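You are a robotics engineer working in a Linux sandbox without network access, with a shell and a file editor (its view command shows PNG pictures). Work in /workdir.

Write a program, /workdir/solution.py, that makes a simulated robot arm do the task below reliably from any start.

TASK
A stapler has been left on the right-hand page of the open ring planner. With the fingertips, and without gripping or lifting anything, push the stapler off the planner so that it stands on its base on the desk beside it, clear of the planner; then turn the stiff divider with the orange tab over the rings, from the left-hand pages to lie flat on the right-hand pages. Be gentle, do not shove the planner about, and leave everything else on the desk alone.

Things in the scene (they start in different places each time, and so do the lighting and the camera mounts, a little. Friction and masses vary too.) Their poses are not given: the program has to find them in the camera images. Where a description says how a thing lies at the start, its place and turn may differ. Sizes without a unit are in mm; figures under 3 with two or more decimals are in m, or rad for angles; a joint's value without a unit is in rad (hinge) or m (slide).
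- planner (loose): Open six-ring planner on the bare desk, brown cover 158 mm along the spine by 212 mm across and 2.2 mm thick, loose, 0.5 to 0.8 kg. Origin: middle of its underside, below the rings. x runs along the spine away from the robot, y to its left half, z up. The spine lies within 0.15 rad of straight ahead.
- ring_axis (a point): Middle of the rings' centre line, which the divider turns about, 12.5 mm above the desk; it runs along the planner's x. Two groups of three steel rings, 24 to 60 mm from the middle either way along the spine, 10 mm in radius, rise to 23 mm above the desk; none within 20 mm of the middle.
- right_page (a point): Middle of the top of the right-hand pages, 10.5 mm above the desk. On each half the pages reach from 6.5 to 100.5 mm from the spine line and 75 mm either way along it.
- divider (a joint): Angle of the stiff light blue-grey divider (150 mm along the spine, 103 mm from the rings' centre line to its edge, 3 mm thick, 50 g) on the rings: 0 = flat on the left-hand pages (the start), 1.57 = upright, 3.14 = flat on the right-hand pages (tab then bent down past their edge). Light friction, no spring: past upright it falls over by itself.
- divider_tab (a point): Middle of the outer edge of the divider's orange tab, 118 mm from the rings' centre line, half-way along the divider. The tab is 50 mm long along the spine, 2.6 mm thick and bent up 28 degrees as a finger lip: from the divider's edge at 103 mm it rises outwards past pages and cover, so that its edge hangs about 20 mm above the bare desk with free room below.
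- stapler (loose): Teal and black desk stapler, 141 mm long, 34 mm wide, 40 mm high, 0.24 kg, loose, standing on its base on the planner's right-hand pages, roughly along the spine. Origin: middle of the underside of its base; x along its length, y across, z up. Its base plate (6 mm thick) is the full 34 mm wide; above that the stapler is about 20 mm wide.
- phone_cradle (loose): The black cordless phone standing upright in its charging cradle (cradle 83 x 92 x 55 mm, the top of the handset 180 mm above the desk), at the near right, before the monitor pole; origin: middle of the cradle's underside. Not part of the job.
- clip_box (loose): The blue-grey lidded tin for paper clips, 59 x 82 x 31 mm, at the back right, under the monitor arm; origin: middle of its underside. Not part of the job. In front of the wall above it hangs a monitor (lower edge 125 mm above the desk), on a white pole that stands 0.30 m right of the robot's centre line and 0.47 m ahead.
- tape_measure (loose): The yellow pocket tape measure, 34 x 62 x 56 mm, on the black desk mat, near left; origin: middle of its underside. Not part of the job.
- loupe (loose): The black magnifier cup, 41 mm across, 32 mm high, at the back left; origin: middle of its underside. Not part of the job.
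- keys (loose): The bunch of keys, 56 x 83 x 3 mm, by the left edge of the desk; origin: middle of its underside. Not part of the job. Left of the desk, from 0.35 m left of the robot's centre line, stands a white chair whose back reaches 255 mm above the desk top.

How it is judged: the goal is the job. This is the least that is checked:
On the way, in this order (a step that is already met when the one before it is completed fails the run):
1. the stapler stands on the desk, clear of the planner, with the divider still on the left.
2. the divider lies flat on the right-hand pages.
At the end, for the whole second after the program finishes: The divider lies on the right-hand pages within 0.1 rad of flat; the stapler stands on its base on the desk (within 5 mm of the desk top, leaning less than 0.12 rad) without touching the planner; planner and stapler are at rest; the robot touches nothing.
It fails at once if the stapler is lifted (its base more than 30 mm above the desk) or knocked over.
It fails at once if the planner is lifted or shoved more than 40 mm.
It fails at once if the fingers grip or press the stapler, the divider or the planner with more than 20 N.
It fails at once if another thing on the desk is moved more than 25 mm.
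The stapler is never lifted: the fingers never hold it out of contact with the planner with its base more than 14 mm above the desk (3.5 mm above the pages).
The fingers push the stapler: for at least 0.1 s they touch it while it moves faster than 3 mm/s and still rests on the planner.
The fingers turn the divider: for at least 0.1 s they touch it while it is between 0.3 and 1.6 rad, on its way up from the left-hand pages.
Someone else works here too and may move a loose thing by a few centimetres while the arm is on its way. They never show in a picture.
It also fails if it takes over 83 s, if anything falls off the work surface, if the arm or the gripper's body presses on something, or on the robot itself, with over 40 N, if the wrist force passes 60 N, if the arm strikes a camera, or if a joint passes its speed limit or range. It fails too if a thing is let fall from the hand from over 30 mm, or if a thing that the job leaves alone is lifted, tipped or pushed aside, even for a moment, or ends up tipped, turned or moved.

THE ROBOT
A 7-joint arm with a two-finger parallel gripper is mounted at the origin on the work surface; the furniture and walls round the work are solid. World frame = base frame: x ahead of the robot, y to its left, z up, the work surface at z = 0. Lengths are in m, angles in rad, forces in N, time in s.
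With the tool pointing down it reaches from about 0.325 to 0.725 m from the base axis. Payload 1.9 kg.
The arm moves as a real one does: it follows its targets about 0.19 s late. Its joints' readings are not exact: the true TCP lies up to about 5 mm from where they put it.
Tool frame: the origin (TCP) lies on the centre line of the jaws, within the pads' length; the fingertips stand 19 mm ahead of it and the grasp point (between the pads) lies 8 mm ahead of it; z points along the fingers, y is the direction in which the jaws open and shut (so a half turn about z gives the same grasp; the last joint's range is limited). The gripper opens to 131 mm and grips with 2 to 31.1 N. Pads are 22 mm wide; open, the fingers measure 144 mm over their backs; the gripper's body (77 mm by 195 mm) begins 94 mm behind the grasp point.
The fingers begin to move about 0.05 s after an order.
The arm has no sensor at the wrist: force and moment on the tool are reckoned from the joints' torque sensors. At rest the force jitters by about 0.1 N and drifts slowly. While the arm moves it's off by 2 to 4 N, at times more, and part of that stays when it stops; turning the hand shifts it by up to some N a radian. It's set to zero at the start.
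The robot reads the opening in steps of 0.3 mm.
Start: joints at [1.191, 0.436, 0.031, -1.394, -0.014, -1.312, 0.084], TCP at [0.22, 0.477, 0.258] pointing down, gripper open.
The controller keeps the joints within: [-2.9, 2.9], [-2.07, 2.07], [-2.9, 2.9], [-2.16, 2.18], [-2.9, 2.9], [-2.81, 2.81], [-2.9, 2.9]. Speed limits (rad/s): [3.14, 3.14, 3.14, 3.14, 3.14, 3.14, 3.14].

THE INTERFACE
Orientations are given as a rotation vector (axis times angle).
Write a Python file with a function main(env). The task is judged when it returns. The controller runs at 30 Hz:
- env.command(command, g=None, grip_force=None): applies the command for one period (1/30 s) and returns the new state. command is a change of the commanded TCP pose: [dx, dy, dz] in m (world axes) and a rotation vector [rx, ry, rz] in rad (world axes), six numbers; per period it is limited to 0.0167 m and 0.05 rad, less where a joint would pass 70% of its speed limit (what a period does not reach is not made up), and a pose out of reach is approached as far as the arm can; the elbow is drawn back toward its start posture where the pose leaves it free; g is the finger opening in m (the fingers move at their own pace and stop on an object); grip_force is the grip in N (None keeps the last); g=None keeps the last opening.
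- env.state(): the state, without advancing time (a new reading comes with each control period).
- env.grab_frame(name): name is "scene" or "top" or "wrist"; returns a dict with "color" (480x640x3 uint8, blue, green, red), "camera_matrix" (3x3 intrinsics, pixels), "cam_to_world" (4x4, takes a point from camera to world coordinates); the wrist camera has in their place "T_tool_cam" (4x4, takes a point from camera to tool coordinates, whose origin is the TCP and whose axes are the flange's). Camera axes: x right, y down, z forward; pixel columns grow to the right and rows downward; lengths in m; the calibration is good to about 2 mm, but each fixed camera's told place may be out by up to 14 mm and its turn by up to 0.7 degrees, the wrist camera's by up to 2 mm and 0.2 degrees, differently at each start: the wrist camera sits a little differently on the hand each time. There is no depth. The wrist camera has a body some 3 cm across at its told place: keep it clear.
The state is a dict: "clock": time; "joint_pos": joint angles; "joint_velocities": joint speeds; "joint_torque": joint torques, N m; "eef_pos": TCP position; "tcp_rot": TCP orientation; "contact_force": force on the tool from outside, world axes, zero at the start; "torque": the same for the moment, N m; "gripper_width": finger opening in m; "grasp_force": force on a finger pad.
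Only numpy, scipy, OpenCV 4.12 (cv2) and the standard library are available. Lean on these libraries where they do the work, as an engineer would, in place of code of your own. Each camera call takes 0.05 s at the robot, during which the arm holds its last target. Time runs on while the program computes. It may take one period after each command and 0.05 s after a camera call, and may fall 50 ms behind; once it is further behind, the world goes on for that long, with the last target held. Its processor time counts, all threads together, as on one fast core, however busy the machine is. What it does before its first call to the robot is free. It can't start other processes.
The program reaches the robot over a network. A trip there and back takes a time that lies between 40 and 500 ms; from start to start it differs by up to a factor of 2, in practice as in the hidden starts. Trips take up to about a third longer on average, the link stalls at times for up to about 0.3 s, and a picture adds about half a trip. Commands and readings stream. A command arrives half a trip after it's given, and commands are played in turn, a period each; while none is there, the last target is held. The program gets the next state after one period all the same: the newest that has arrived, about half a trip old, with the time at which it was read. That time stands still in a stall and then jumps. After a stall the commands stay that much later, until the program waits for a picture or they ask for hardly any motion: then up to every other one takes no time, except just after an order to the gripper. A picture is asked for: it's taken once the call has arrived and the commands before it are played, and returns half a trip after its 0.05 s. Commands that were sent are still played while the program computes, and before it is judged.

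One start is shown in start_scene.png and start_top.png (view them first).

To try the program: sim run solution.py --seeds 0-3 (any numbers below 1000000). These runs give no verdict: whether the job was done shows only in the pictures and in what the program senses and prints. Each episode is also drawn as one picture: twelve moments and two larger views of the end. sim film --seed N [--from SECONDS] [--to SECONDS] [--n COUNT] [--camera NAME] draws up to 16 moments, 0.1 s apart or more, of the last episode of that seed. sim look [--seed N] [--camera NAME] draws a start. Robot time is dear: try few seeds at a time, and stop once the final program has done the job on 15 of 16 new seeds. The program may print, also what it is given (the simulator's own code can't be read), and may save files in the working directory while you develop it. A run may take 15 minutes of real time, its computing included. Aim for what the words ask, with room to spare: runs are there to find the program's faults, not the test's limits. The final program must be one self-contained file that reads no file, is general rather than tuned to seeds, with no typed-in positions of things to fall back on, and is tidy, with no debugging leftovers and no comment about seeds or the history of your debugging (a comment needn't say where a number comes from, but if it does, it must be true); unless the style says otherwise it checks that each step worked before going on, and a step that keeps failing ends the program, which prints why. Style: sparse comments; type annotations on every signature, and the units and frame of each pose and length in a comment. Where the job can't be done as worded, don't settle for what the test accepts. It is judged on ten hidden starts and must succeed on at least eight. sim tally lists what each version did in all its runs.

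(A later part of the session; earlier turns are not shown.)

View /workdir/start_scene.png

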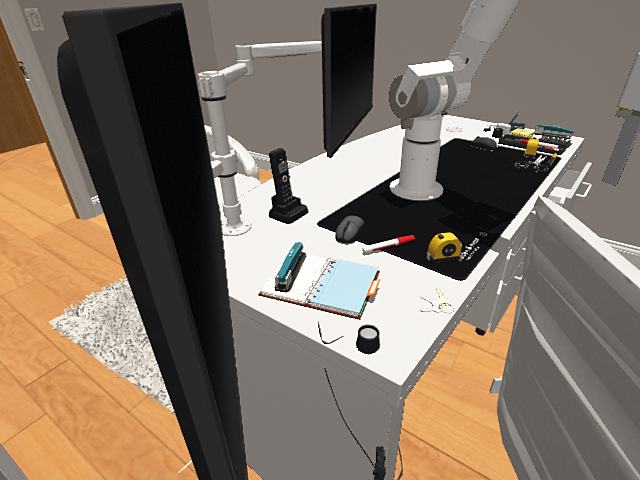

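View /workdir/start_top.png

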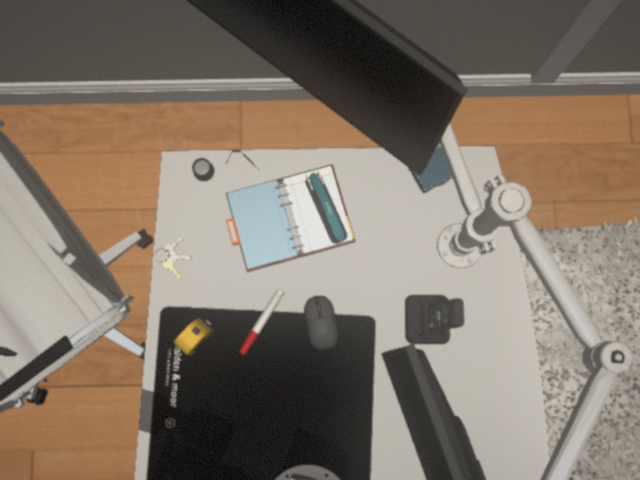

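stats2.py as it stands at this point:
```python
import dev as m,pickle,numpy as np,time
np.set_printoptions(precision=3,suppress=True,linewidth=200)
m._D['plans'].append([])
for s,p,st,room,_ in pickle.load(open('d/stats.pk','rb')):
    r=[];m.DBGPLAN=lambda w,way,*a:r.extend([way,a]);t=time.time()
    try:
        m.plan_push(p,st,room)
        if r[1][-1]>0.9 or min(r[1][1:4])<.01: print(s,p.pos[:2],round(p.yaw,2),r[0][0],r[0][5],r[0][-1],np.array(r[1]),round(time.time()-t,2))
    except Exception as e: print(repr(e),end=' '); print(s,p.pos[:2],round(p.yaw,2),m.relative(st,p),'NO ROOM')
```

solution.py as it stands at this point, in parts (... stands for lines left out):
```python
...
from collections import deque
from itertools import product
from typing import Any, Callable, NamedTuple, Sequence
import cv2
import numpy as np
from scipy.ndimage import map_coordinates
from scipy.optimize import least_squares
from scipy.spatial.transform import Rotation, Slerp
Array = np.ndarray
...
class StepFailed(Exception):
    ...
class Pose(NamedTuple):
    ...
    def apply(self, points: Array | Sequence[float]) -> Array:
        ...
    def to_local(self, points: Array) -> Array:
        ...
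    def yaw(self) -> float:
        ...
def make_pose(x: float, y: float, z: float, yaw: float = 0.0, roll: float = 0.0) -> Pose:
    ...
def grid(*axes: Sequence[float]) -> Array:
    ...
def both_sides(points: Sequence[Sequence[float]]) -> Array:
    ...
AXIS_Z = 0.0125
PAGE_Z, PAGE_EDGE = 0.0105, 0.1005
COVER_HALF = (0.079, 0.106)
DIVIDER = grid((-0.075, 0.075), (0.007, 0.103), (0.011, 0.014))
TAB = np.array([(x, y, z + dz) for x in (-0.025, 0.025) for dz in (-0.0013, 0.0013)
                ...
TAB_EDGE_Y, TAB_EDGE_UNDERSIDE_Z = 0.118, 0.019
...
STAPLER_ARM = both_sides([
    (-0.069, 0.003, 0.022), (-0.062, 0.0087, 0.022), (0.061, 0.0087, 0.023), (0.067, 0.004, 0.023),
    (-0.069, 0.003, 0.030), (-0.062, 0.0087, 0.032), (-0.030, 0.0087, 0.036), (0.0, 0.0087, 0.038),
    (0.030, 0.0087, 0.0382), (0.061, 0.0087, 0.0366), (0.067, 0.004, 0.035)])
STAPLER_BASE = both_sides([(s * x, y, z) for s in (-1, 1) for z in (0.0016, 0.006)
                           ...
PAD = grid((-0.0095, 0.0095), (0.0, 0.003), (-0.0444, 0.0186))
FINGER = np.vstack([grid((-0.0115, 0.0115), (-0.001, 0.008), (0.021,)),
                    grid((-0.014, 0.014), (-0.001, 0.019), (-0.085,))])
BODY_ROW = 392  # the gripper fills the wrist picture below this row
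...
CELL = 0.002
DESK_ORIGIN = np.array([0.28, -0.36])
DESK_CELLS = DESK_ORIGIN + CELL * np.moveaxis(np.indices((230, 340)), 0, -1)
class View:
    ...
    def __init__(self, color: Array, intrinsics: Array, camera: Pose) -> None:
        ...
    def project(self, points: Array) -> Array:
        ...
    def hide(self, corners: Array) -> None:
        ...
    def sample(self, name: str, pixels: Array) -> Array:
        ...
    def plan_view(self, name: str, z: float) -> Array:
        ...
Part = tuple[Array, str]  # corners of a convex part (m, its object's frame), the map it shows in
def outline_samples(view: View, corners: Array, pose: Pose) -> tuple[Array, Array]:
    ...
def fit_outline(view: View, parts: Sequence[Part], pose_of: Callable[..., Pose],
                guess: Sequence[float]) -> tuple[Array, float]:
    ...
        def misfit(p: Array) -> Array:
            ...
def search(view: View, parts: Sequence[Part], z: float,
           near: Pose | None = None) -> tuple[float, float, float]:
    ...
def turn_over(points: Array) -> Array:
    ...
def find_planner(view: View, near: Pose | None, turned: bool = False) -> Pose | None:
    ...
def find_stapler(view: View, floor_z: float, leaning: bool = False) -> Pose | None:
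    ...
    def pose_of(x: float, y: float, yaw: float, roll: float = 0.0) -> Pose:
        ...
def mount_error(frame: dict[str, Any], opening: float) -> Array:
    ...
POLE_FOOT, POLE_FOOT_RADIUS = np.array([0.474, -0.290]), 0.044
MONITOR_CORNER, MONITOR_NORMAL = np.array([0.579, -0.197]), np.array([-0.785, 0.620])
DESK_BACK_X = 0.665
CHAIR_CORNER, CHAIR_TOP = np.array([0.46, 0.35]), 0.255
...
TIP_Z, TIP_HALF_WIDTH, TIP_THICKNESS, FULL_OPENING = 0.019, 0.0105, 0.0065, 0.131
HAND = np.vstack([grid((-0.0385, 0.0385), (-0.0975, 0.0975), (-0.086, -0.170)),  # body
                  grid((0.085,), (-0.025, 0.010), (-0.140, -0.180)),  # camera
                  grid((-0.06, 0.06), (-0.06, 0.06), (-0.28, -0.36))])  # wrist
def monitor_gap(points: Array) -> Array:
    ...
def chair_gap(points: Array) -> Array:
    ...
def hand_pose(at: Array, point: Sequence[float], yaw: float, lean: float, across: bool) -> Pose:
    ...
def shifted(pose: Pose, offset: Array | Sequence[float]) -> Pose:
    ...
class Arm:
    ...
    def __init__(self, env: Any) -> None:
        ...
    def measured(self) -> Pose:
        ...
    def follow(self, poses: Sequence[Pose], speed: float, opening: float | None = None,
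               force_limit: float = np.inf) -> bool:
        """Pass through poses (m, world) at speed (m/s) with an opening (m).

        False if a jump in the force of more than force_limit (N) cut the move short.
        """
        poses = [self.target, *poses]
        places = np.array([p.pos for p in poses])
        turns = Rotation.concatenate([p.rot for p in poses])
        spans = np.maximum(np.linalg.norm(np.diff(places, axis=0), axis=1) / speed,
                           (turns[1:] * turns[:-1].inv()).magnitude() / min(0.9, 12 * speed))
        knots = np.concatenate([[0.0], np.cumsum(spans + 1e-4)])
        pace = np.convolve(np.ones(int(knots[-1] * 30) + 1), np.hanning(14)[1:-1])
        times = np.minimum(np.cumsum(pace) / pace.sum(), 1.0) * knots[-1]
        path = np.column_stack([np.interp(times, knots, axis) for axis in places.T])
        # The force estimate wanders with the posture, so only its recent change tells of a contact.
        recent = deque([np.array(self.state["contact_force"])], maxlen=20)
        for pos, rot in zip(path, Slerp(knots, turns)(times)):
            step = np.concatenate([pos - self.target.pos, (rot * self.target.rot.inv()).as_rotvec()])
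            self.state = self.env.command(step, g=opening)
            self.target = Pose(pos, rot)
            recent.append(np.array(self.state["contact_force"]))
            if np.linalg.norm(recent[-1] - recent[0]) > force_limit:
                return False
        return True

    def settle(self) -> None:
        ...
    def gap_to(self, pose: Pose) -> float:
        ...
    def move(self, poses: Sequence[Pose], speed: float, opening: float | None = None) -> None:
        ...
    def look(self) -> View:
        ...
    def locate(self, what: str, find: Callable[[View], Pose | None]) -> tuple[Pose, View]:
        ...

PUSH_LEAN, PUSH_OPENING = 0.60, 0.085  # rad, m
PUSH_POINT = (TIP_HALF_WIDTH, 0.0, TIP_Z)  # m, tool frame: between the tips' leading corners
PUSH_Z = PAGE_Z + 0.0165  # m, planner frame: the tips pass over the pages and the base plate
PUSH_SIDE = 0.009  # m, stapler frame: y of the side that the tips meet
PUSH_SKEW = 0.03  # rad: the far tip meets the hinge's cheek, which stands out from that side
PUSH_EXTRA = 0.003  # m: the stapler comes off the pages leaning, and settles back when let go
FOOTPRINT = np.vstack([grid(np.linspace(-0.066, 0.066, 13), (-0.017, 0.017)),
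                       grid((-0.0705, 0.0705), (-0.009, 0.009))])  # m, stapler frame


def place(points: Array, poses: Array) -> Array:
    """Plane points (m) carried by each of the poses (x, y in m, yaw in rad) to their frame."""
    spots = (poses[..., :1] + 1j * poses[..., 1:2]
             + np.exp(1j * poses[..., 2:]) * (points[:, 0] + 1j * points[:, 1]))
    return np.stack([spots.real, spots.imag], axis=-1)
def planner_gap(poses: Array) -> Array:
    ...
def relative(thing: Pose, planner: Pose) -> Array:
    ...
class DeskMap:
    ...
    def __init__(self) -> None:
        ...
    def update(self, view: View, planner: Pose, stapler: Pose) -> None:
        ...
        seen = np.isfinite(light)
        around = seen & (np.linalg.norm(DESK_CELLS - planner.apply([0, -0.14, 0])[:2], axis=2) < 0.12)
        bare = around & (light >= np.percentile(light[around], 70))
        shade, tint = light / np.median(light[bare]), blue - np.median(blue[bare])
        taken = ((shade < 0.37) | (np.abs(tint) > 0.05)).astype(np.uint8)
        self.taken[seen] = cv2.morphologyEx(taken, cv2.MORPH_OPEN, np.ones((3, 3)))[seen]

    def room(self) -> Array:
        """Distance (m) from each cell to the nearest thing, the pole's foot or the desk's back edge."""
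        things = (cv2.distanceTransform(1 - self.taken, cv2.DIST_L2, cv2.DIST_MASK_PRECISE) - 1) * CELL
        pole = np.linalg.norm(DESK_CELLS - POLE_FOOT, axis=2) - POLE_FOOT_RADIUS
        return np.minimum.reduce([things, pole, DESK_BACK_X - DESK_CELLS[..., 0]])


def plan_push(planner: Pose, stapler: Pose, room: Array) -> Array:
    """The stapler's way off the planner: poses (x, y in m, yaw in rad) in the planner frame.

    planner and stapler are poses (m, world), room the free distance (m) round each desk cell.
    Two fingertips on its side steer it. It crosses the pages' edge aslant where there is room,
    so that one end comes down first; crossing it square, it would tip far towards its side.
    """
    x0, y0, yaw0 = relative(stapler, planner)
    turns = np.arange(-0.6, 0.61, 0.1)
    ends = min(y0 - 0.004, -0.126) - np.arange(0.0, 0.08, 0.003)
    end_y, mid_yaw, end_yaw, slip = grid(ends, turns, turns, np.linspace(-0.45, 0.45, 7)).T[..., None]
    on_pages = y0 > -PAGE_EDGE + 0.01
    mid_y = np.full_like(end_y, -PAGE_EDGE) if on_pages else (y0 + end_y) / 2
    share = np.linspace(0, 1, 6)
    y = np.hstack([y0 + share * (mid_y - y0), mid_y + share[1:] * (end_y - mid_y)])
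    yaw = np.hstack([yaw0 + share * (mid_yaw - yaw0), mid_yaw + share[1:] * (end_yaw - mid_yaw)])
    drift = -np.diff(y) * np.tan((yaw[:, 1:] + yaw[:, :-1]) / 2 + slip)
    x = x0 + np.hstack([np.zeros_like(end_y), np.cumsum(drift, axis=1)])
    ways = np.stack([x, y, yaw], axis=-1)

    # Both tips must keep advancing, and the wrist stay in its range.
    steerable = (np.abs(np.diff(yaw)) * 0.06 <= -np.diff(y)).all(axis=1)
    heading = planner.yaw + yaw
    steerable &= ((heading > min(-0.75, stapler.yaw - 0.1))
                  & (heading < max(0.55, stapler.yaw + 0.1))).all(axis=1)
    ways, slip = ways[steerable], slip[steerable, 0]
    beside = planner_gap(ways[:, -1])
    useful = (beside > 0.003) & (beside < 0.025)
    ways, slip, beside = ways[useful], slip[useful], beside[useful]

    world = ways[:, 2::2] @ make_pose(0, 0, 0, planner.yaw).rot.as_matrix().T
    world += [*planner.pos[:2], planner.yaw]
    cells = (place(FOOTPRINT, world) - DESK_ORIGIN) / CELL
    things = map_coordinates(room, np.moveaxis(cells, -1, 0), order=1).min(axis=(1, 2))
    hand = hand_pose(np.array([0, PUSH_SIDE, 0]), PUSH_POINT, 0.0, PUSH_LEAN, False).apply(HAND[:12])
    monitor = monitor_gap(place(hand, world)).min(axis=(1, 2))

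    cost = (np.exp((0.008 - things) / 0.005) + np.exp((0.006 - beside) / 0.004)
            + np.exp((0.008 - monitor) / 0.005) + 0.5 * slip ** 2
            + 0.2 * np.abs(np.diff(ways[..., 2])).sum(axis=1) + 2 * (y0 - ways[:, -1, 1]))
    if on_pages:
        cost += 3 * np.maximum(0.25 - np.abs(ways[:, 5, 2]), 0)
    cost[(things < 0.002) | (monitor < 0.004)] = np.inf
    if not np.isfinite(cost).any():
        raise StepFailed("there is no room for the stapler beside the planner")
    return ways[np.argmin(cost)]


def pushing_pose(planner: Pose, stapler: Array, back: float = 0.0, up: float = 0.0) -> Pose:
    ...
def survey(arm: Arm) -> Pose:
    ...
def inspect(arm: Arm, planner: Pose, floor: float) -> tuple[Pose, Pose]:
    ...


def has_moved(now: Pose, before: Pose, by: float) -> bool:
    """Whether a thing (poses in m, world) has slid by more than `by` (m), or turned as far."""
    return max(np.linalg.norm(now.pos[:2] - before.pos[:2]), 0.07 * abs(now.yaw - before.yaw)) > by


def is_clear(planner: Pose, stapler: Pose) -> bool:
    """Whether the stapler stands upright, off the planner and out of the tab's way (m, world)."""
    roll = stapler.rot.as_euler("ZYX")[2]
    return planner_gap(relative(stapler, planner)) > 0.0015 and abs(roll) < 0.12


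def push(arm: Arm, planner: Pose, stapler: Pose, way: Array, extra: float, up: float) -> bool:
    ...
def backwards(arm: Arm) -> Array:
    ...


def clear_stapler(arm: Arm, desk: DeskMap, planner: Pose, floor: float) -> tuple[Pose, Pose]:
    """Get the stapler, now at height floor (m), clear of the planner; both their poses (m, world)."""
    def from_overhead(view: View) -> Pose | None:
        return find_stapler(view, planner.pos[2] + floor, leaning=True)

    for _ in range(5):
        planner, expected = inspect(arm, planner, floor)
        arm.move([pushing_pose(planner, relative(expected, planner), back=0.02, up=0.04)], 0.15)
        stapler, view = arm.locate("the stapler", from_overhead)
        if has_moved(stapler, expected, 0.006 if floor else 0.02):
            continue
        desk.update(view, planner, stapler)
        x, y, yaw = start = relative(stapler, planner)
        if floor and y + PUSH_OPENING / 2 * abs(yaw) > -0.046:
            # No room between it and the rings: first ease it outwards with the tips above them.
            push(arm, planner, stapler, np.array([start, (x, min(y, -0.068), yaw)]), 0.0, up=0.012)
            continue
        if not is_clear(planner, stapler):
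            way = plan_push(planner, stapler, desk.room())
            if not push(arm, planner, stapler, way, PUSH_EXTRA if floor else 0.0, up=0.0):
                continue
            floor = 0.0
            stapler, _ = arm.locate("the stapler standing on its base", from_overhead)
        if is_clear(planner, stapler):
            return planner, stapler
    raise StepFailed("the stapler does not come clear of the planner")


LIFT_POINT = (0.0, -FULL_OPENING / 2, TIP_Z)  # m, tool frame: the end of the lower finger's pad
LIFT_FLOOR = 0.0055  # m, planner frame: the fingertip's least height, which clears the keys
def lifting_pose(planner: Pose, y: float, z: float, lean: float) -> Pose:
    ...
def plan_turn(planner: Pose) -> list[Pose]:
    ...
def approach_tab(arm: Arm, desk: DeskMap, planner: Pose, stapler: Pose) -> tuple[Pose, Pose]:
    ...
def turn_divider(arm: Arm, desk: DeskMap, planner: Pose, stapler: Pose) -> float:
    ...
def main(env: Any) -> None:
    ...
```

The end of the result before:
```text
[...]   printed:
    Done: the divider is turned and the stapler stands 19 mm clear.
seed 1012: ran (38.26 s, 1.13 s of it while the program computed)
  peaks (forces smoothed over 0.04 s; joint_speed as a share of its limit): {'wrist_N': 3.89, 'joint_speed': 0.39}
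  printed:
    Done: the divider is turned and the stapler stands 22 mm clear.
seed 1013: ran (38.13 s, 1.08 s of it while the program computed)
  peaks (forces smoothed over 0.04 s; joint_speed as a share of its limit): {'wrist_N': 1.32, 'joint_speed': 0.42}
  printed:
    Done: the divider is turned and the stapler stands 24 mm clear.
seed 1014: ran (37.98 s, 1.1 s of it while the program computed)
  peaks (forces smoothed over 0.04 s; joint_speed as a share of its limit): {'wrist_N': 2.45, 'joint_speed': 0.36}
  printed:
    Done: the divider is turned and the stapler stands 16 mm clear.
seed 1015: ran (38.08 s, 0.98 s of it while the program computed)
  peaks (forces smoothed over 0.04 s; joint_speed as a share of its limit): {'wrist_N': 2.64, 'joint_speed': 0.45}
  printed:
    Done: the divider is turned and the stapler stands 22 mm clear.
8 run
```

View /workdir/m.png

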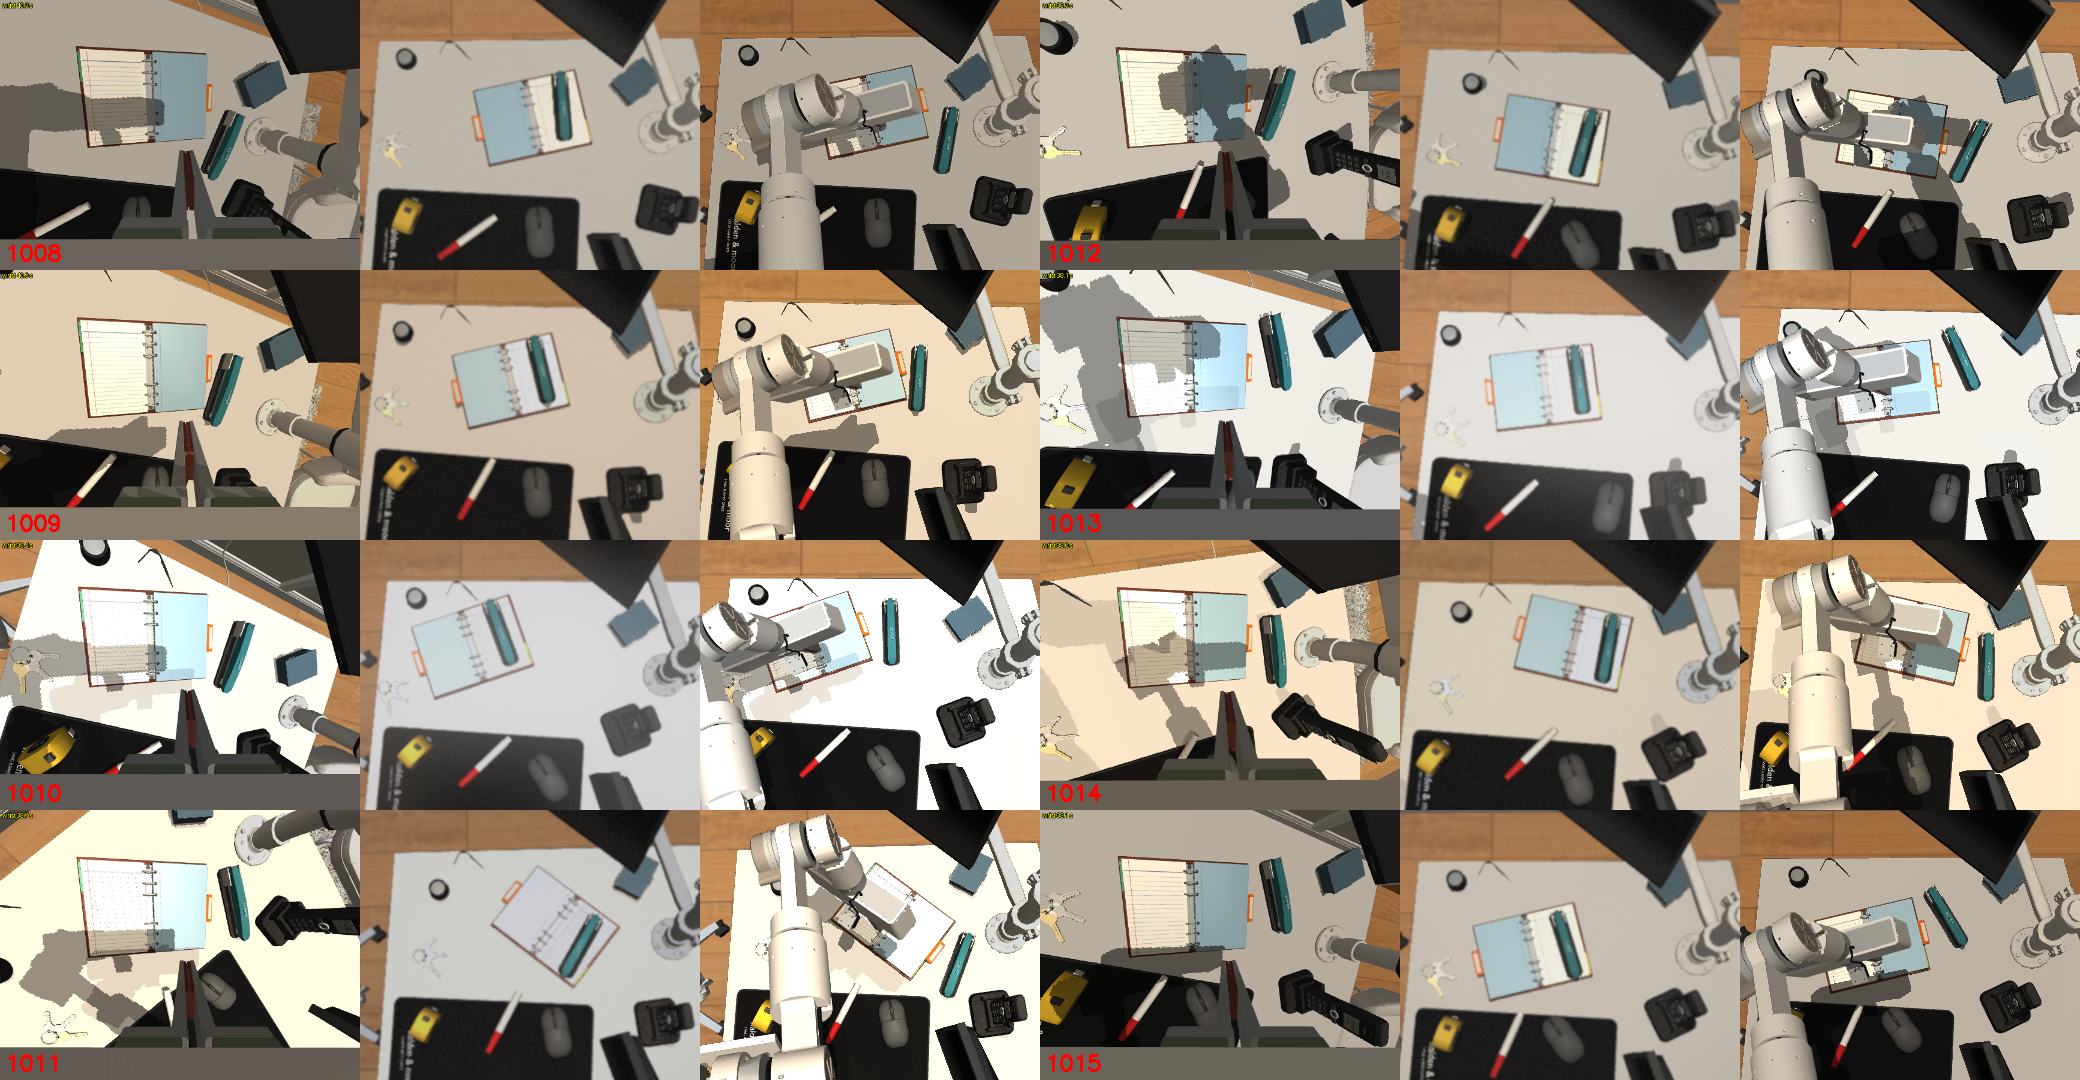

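```bash
cd /workdir; f=$(sim film --seed 1009 --from 17.5 --to 25 --n 16 --camera wrist | cut -d' ' -f2); python3 -c "
import cv2,glob,numpy as np
a=cv2.imread('$f');b=cv2.imread(glob.glob('pics/film_*_1009.png')[-1])[675:]
cv2.imwrite('m.png',np.vstack([a,cv2.resize(b[110:290,250:470],(1200,982),interpolation=cv2.INTER_CUBIC)[150:]]))"; sim tally | tail -25; grep -n "DBG\|seed" solution.py
```

View /workdir/m.png

```text
version 1, p0.py: 1 runs, on seeds 0; peak wrist force 0 N, highest fall 0 mm, largest shift of a thing to be left alone 0 mm
version 2, p1.py: 1 runs, on seeds 14; peak wrist force 1 N, highest fall 0 mm, largest shift of a thing to be left alone 0 mm
version 3, dev.py: 1 runs, on seeds 0; peak wrist force 1 N, highest fall 0 mm, largest shift of a thing to be left alone 0 mm
version 4, dev.py: 1 runs, on seeds 0; peak wrist force 1 N, highest fall 0 mm, largest shift of a thing to be left alone 0 mm
version 5, dev.py: 1 runs, on seeds 0; peak wrist force 11 N, highest fall 0 mm, largest shift of a thing to be left alone 0 mm
version 6, dev.py: 3 runs, on seeds 0,37,80; peak wrist force 5 N, highest fall 0 mm, largest shift of a thing to be left alone 0 mm
version 7, dev.py: 8 runs, on seeds 12,23,39,46,54,57,64,70; peak wrist force 13 N, highest fall 0 mm, largest shift of a thing to be left alone 0 mm
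version 8, dev.py: 2 runs, on seeds 14,57; peak wrist force 4 N, highest fall 0 mm, largest shift of a thing to be left alone 0 mm
version 9, dev2.py: 1 runs, on seeds 16; peak wrist force 3 N, highest fall 0 mm, largest shift of a thing to be left alone 0 mm
version 10, solution.py as it stands: 16 runs, on seeds 1000-1015; peak wrist force 9 N, highest fall 0 mm, largest shift of a thing to be left alone 11 mm
```

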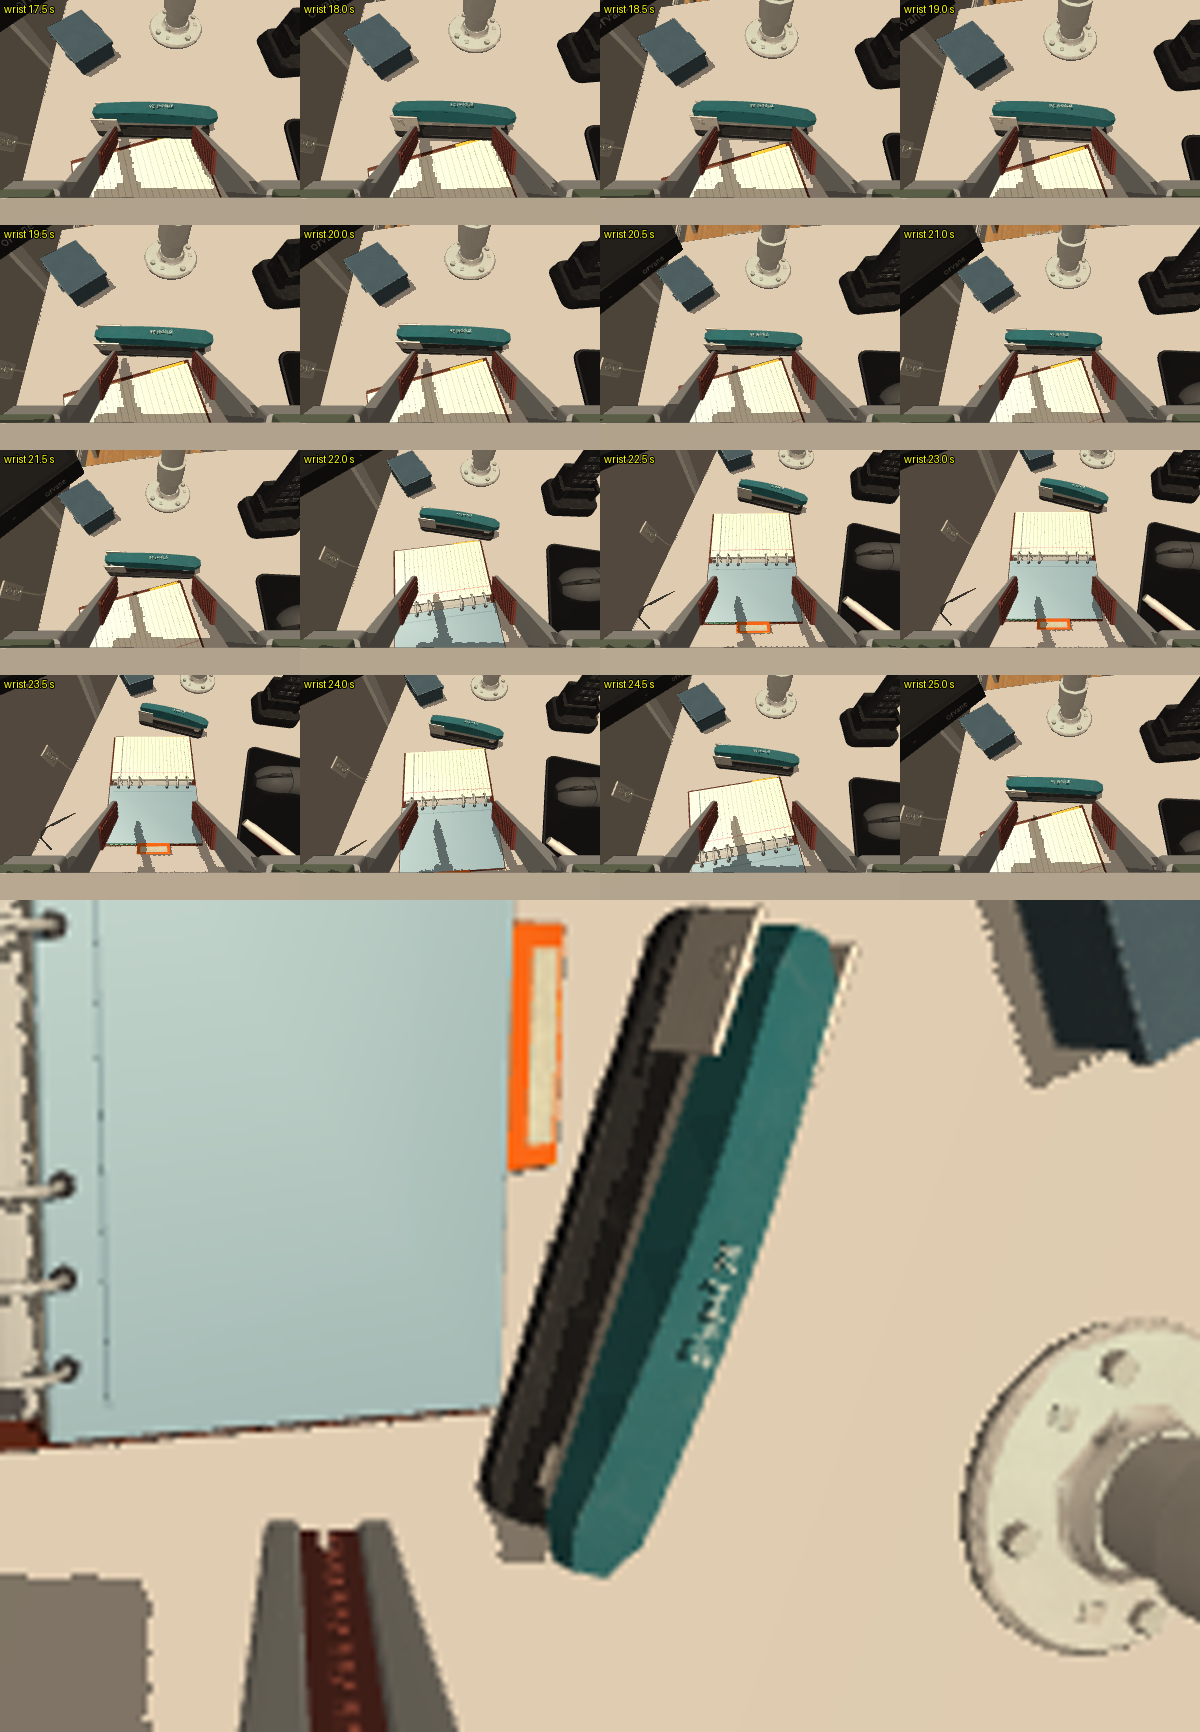

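```bash
cd /workdir; sim tally --help; for s in 1010; do sim film --seed $s --from 0 --to 60 --n 2 --camera top; done; python3 -c "
import cv2,glob,os
f=max(glob.glob('pics/part*'),key=os.path.getmtime);print(cv2.imread(f).shape)"
```

```text
usage: sim tally [-h] [program]

positional arguments:
  program

options:
  -h, --help  show this help message and exit
picture: /workdir/pics/part_5_1010.png
(450, 1200, 3)
```

```bash
cd /workdir; cat > diff.py <<'E'
import sys,subprocess,cv2,numpy as np
T=[]
for s in range(int(sys.argv[1]),int(sys.argv[1])+16):
    a=cv2.imread(subprocess.check_output(f'sim film --seed {s} --from 0 --to 90 --n 2 --camera top',shell=True,text=True).split()[-1])
    g=cv2.cvtColor(a,6);A,B=g[110:370,130:500],g[110:370,730:1100]
    t=cv2.resize(np.dstack([A,A,B]),None,fx=1.35,fy=1.35);cv2.putText(t,str(s),(5,25),0,.8,(0,255,0),2);T.append(t)
cv2.imwrite('m.png',np.vstack([np.hstack(T[i:i+4]) for i in range(0,16,4)]))
E
python3 diff.py 1000
```

View /workdir/m.png

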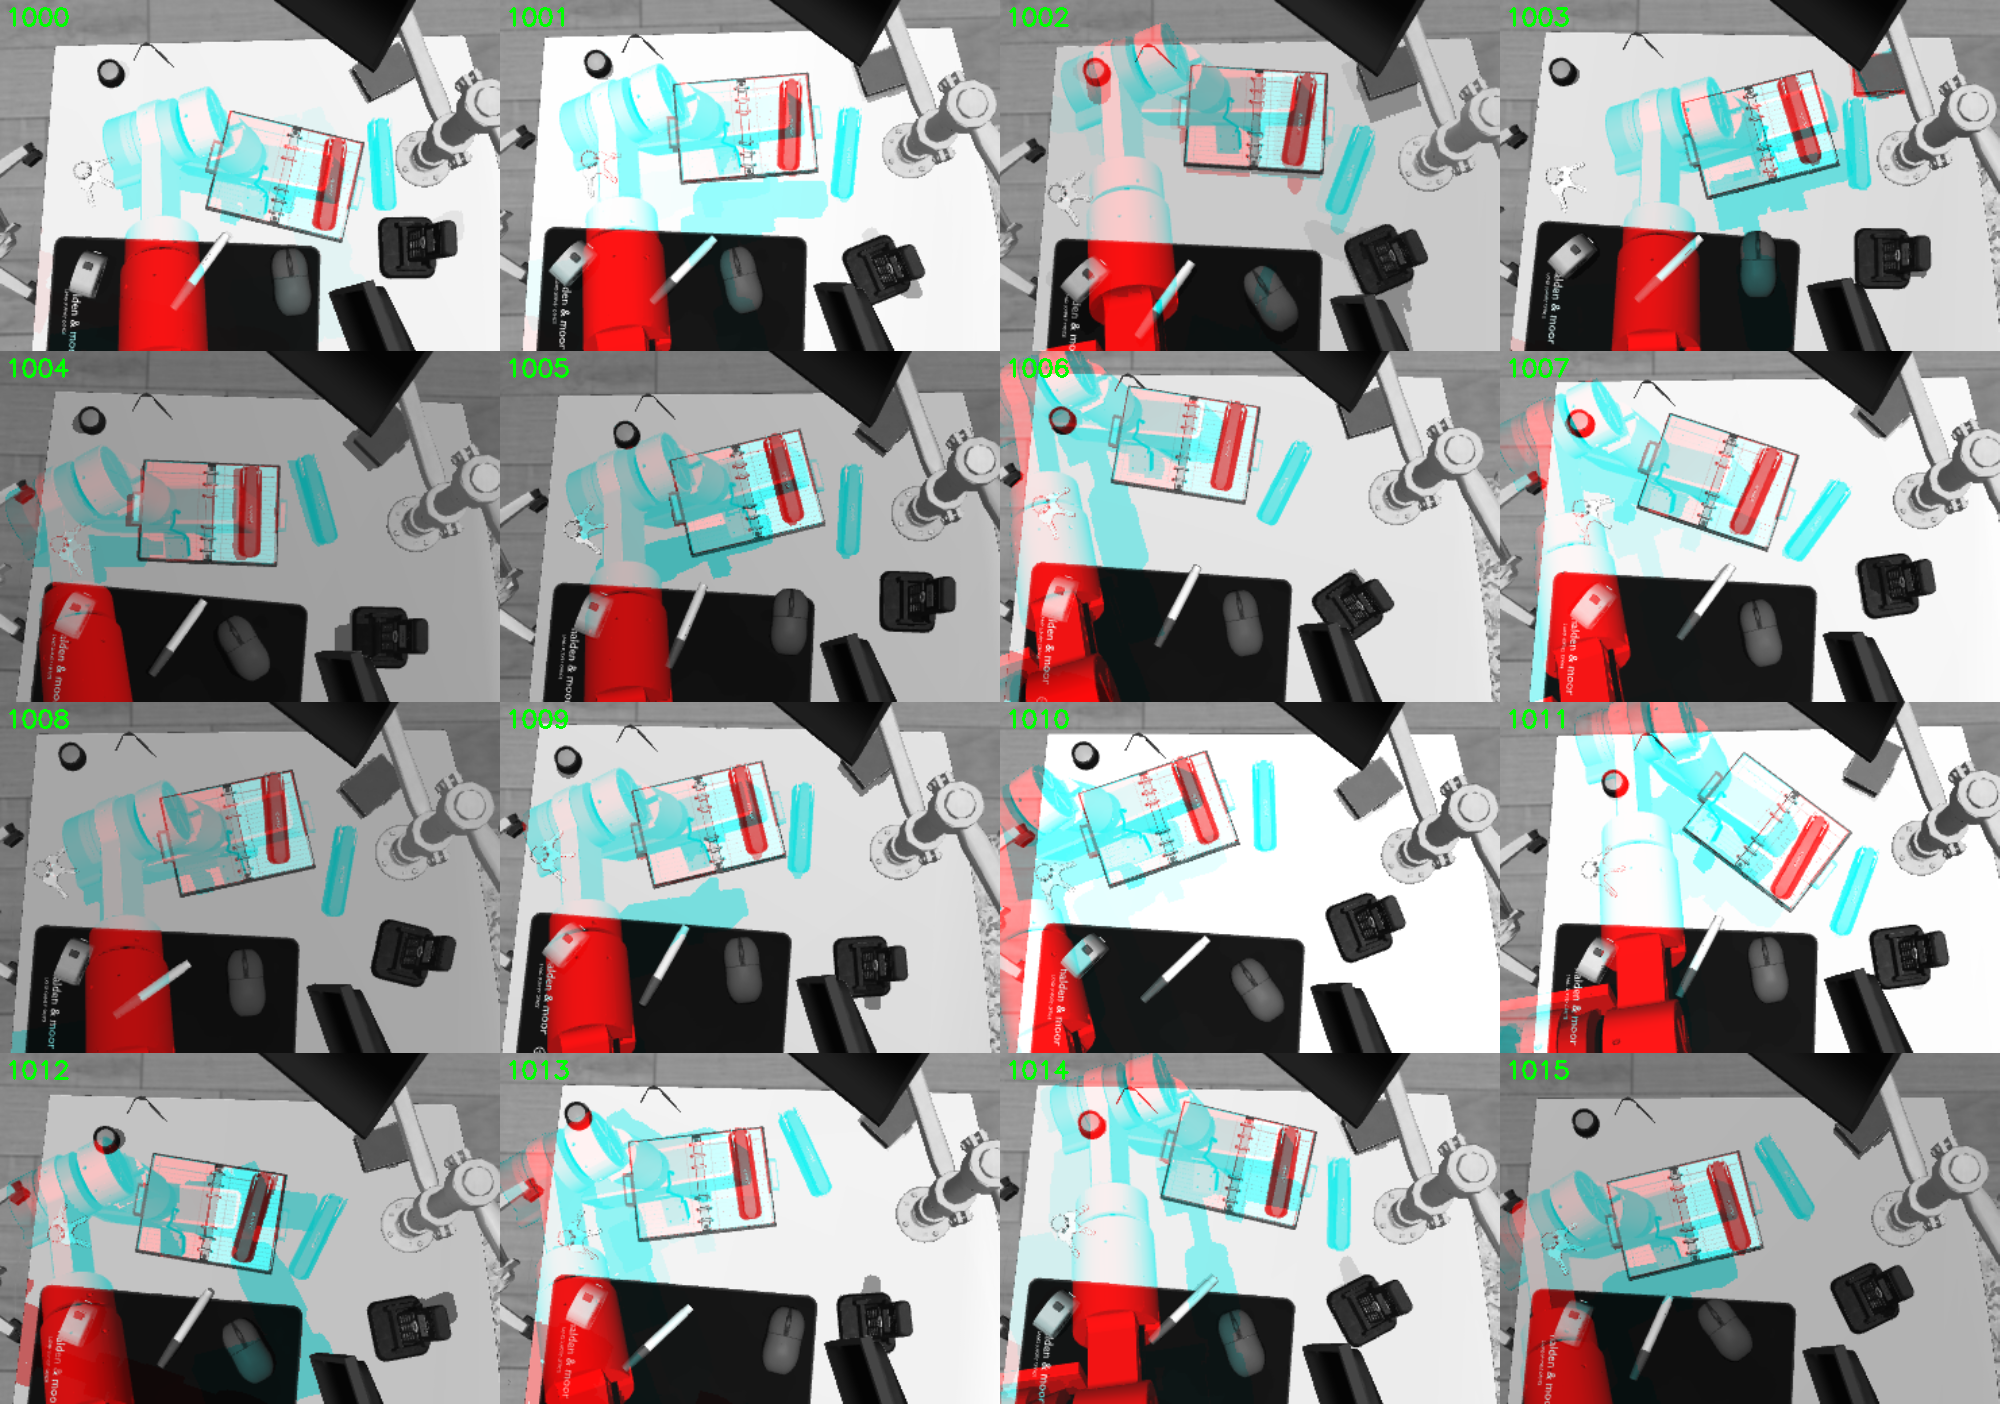

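```bash
cd /workdir; f=$(sim film --seed 1003 --from 9.5 --to 21 --n 16 --camera wrist | cut -d' ' -f2); cp $f m.png;  f=$(sim film --seed 1003 --from 11.6 --to 18 --n 4 --camera wrist | cut -d' ' -f2); cp $f m2.png
```

View /workdir/m.png

View /workdir/m2.png

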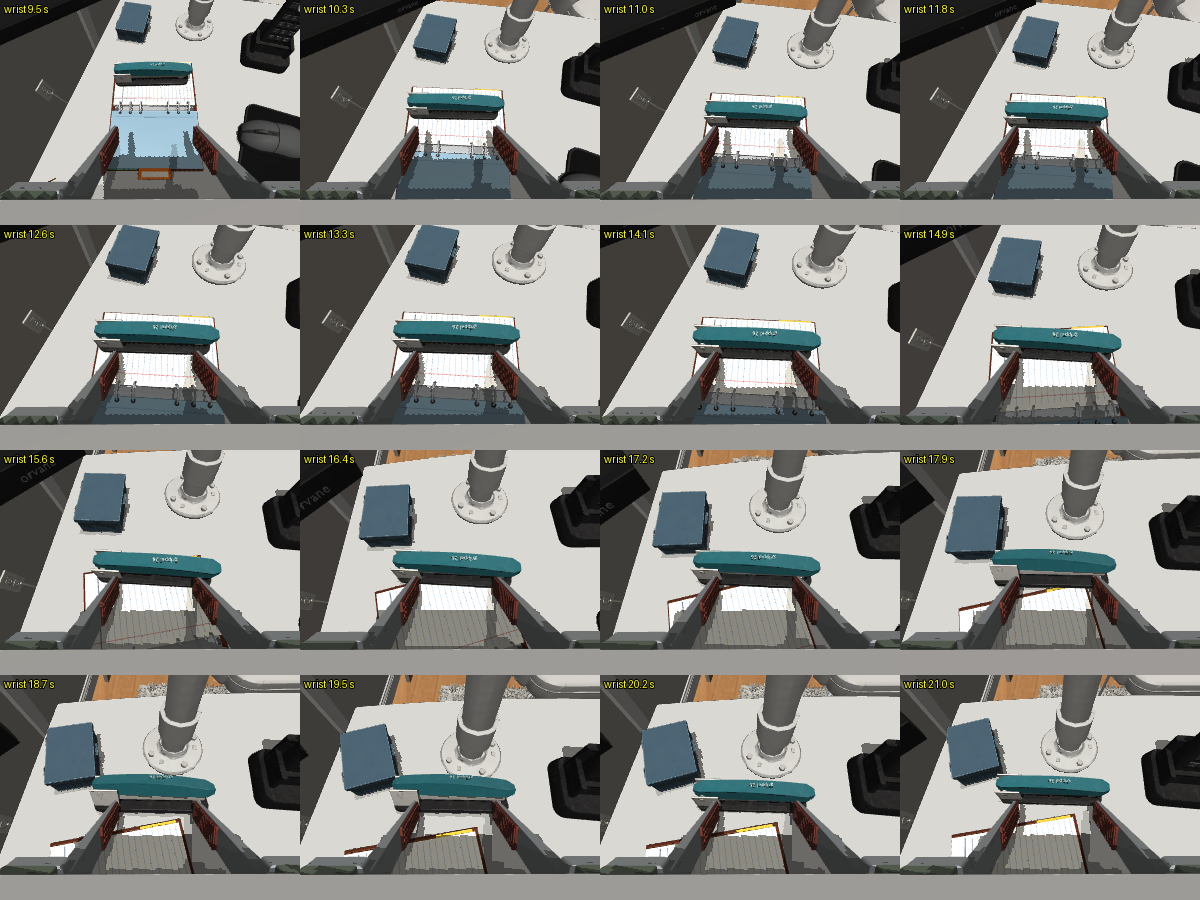

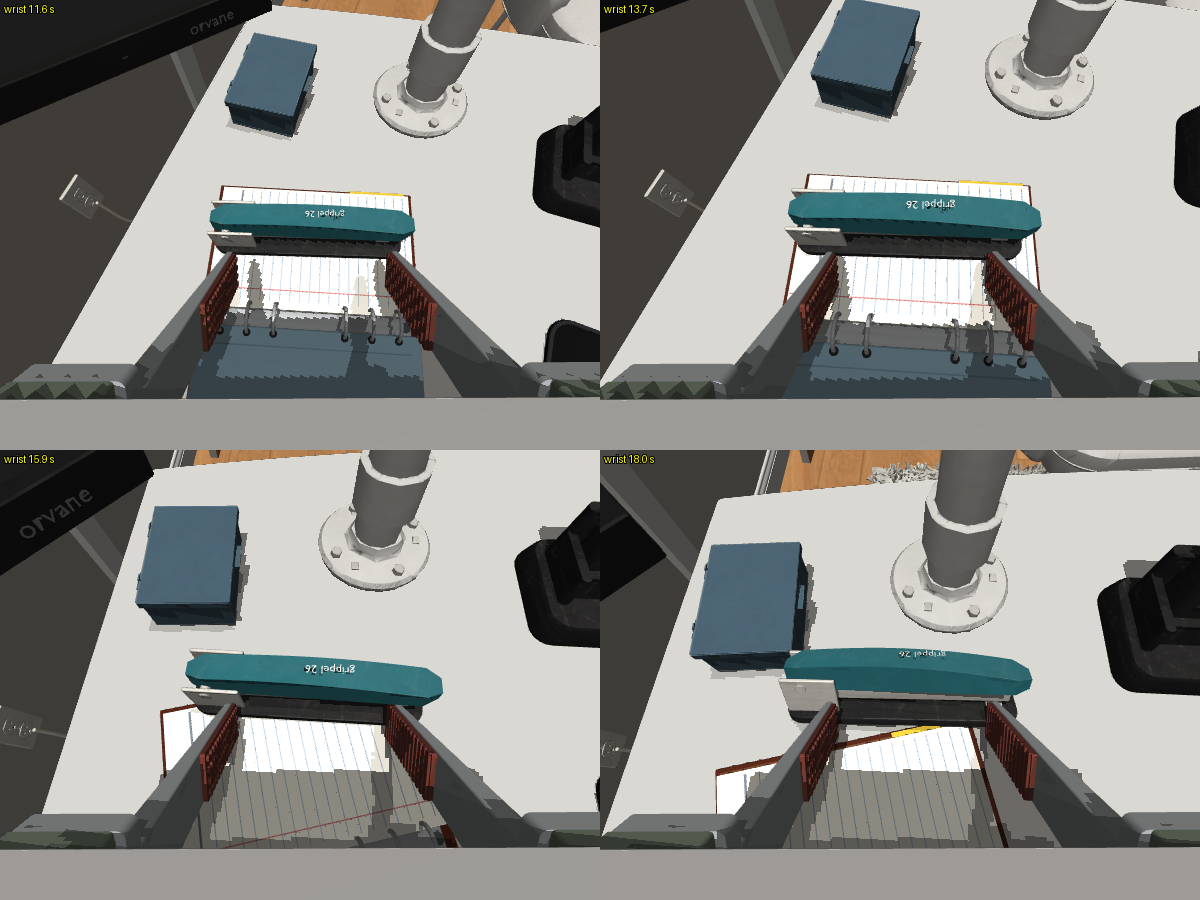

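```bash
cd /workdir; cp solution.py old.py; python3 - <<'E'
s=open('solution.py').read()
def rep(a,b):
    global s
    assert a in s,a
    s=s.replace(a,b)
rep('''FOOTPRINT = np.vstack([grid(np.linspace(-0.066, 0.066, 13), (-0.017, 0.017)),
                       grid((-0.0705, 0.0705), (-0.009, 0.009))])  # m, stapler frame
''','''FOOTPRINT = np.vstack([grid(np.linspace(-0.066, 0.066, 31), (-0.017, 0.017)),
                       grid((-0.0705, 0.0705), np.linspace(-0.013, 0.013, 5))])  # m, stapler frame
OVERHANG = 0.007  # m: how far the top of the leaning stapler reaches beyond its footprint
''')
a=s.index('    def room(self)');b=s.index('def plan_push')
s=s[:a]+'''    def gaps(self, points: Array) -> tuple[Array, Array]:
        """Distances (m) of plane points (m, world) from the things seen, and from fixed furniture."""
        room = (cv2.distanceTransform(1 - self.taken, cv2.DIST_L2, cv2.DIST_MASK_PRECISE) - 1) * CELL
        things = map_coordinates(room, np.moveaxis((points - DESK_ORIGIN) / CELL, -1, 0), order=1)
        pole = np.linalg.norm(points - POLE_FOOT, axis=-1) - POLE_FOOT_RADIUS
        return things, np.minimum(pole, DESK_BACK_X - points[..., 0])


'''+s[b:]
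rep("def plan_push(planner: Pose, stapler: Pose, room: Array)","def plan_push(planner: Pose, stapler: Pose, desk: DeskMap)")
rep('''    planner and stapler are poses (m, world), room the free distance (m) round each desk cell.
    Two fingertips on its side steer it. It crosses the pages' edge aslant where there is room,
    so that one end comes down first; crossing it square, it would tip far towards its side.
''','''    planner and stapler are poses (m, world). Two fingertips on its side steer it. Where there is
    room it crosses the pages' edge aslant, so that one end comes down first and it tips less.
''')
rep("world = ways[:, 2::2] @","world = ways[:, 1:] @")
rep('''    cells = (place(FOOTPRINT, world) - DESK_ORIGIN) / CELL
    things = map_coordinates(room, np.moveaxis(cells, -1, 0), order=1).min(axis=(1, 2))
''','''    things, furniture = (gap.min(axis=(1, 2)) for gap in desk.gaps(place(FOOTPRINT, world)))
    if on_pages:
        things -= OVERHANG + 0.025 * slip ** 2  # pushed obliquely, it slides along the tips a little
''')
rep('''    cost = (np.exp((0.008 - things) / 0.005) + np.exp((0.006 - beside) / 0.004)
            + np.exp((0.008 - monitor) / 0.005) + 0.5 * slip ** 2
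''','''    cost = (np.exp((0.008 - things) / 0.005) + np.exp((0.007 - furniture) / 0.004)
            + np.exp((0.005 - beside) / 0.004) + np.exp((0.008 - monitor) / 0.005) + 0.5 * slip ** 2
''')
rep("cost[(things < 0.002) | (monitor < 0.004)]","cost[(things < 0.001) | (furniture < 0.002) | (monitor < 0.004)]")
rep("plan_push(planner, stapler, desk.room())","plan_push(planner, stapler, desk)")
rep('''def is_clear(planner: Pose, stapler: Pose) -> bool:
    """Whether the stapler stands upright, off the planner and out of the tab's way (m, world)."""''','''def is_clear(planner: Pose, stapler: Pose, margin: float) -> bool:
    """Whether the stapler stands upright, margin (m) off planner and tab (poses in m, world)."""''')
rep("> 0.0015 and abs(roll)","> margin and abs(roll)")
rep("is_clear(planner, stapler)","is_clear(planner, stapler, margin)")
rep('''    for _ in range(5):
        planner, expected''','''    margin = 0.002
    for _ in range(5):
        planner, expected''')
rep('''            floor = 0.0
''','''            floor, margin = 0.0, np.clip(planner_gap(way[-1]) - 0.008, 0.002, 0.008)
''')
rep('''        # The force estimate wanders with the posture, so only its recent change tells of a contact.
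        recent = deque([np.array(self.state["contact_force"])], maxlen=20)
''','''        # The force estimate wanders with the posture, so only a quick rise tells of a contact.
        start_force, loads = np.array(self.state["contact_force"]), deque([0.0], maxlen=20)
''')
rep('''            recent.append(np.array(self.state["contact_force"]))
            if np.linalg.norm(recent[-1] - recent[0]) > force_limit:''','''            loads.append(np.linalg.norm(self.state["contact_force"] - start_force))
            if loads[-1] - loads[0] > force_limit:''')
open('solution.py','w').write(s)
E
cat > stats3.py <<'E'
import dev,solution as m,pickle,numpy as np,time
np.set_printoptions(precision=3,suppress=True,linewidth=200)
for s,p,st,room,(l,taken,*_) in pickle.load(open('d/stats.pk','rb')):
    if s in (64,95): continue
    d=m.DeskMap();d.taken=np.roll(taken,3,0);p=m.shifted(p,[.006,0,0]);st=m.shifted(st,[.006,0,0]);t=time.time()
    try: w=m.plan_push(p,st,d)
    except m.StepFailed: print(s,'NO ROOM');continue
    t=time.time()-t;W=w[1:]@m.make_pose(0,0,0,p.yaw).rot.as_matrix().T+[*p.pos[:2],p.yaw];g=[x.min() for x in d.gaps(m.place(m.FOOTPRINT,W))]
    if g[0]<.022 or g[1]<.008 or m.planner_gap(w[-1])<.008: print(s,w[5],w[-1],np.array(g),round(m.planner_gap(w[-1]),3),round(t,2))
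E
python3 stats3.py
cat > rec.py <<'E'
_pp=plan_push;_F=[]
def plan_push(p,s,d):
    import pickle;pickle.dump((tuple(p),tuple(s),d.taken),open('/workdir/d/plan_%d.pk'%(p.pos[0]*1e4),'wb'))
    w=_pp(p,s,d);W=w[1:]@make_pose(0,0,0,p.yaw).rot.as_matrix().T+[*p.pos[:2],p.yaw]
    print('plan',int(p.pos[0]*1e4),w[[0,5,-1]].round(3).tolist(),[round(float(x.min()),4) for x in d.gaps(place(FOOTPRINT,W))],planner_gap(w[-1]).round(4));return w
_ic=is_clear
def is_clear(p,s,m): print('at',relative(s,p).round(4),planner_gap(relative(s,p)).round(4));return _ic(p,s,m)
E
cat solution.py rec.py > dev3.py
```

```text
3 [-0.046 -0.101 -0.5  ] [-0.087 -0.162  0.3  ] [0.015 0.016] 0.008 0.37
14 NO ROOM
21 [ 0.01  -0.101  0.4  ] [ 0.03  -0.141  0.2  ] [0.028 0.009] 0.005 0.52
23 [-0.012 -0.101  0.2  ] [-0.021 -0.144 -0.   ] [0.019 0.012] 0.008 0.22
32 [-0.001 -0.101  0.3  ] [ 0.007 -0.153  0.3  ] [0.019 0.017] 0.01 0.51
37 [-0.004 -0.101  0.4  ] [ 0.004 -0.15   0.2  ] [0.018 0.015] 0.009 0.49
39 [-0.01  -0.101 -0.1  ] [-0.018 -0.141 -0.   ] [0.012 0.01 ] 0.005 0.63
51 [-0.009 -0.101 -0.1  ] [-0.029 -0.147 -0.1  ] [0.021 0.01 ] 0.011 0.25
57 NO ROOM
72 [-0.002 -0.101  0.3  ] [ 0.    -0.147  0.1  ] [0.02  0.015] 0.008 0.56
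73 [-0.01  -0.101 -0.2  ] [-0.014 -0.144 -0.   ] [0.013 0.008] 0.008 0.3
80 NO ROOM
87 [-0.022 -0.101 -0.3  ] [-0.043 -0.144 -0.   ] [0.015 0.017] 0.008 0.35
88 [-0.006 -0.101 -0.3  ] [-0.014 -0.15  -0.   ] [0.02  0.018] 0.014 0.46
92 NO ROOM
93 [-0.024 -0.101 -0.2  ] [-0.051 -0.141 -0.1  ] [0.034 0.008] 0.008 0.52
96 [-0.021 -0.101 -0.1  ] [-0.045 -0.144 -0.   ] [0.02  0.039] 0.008 0.46
```

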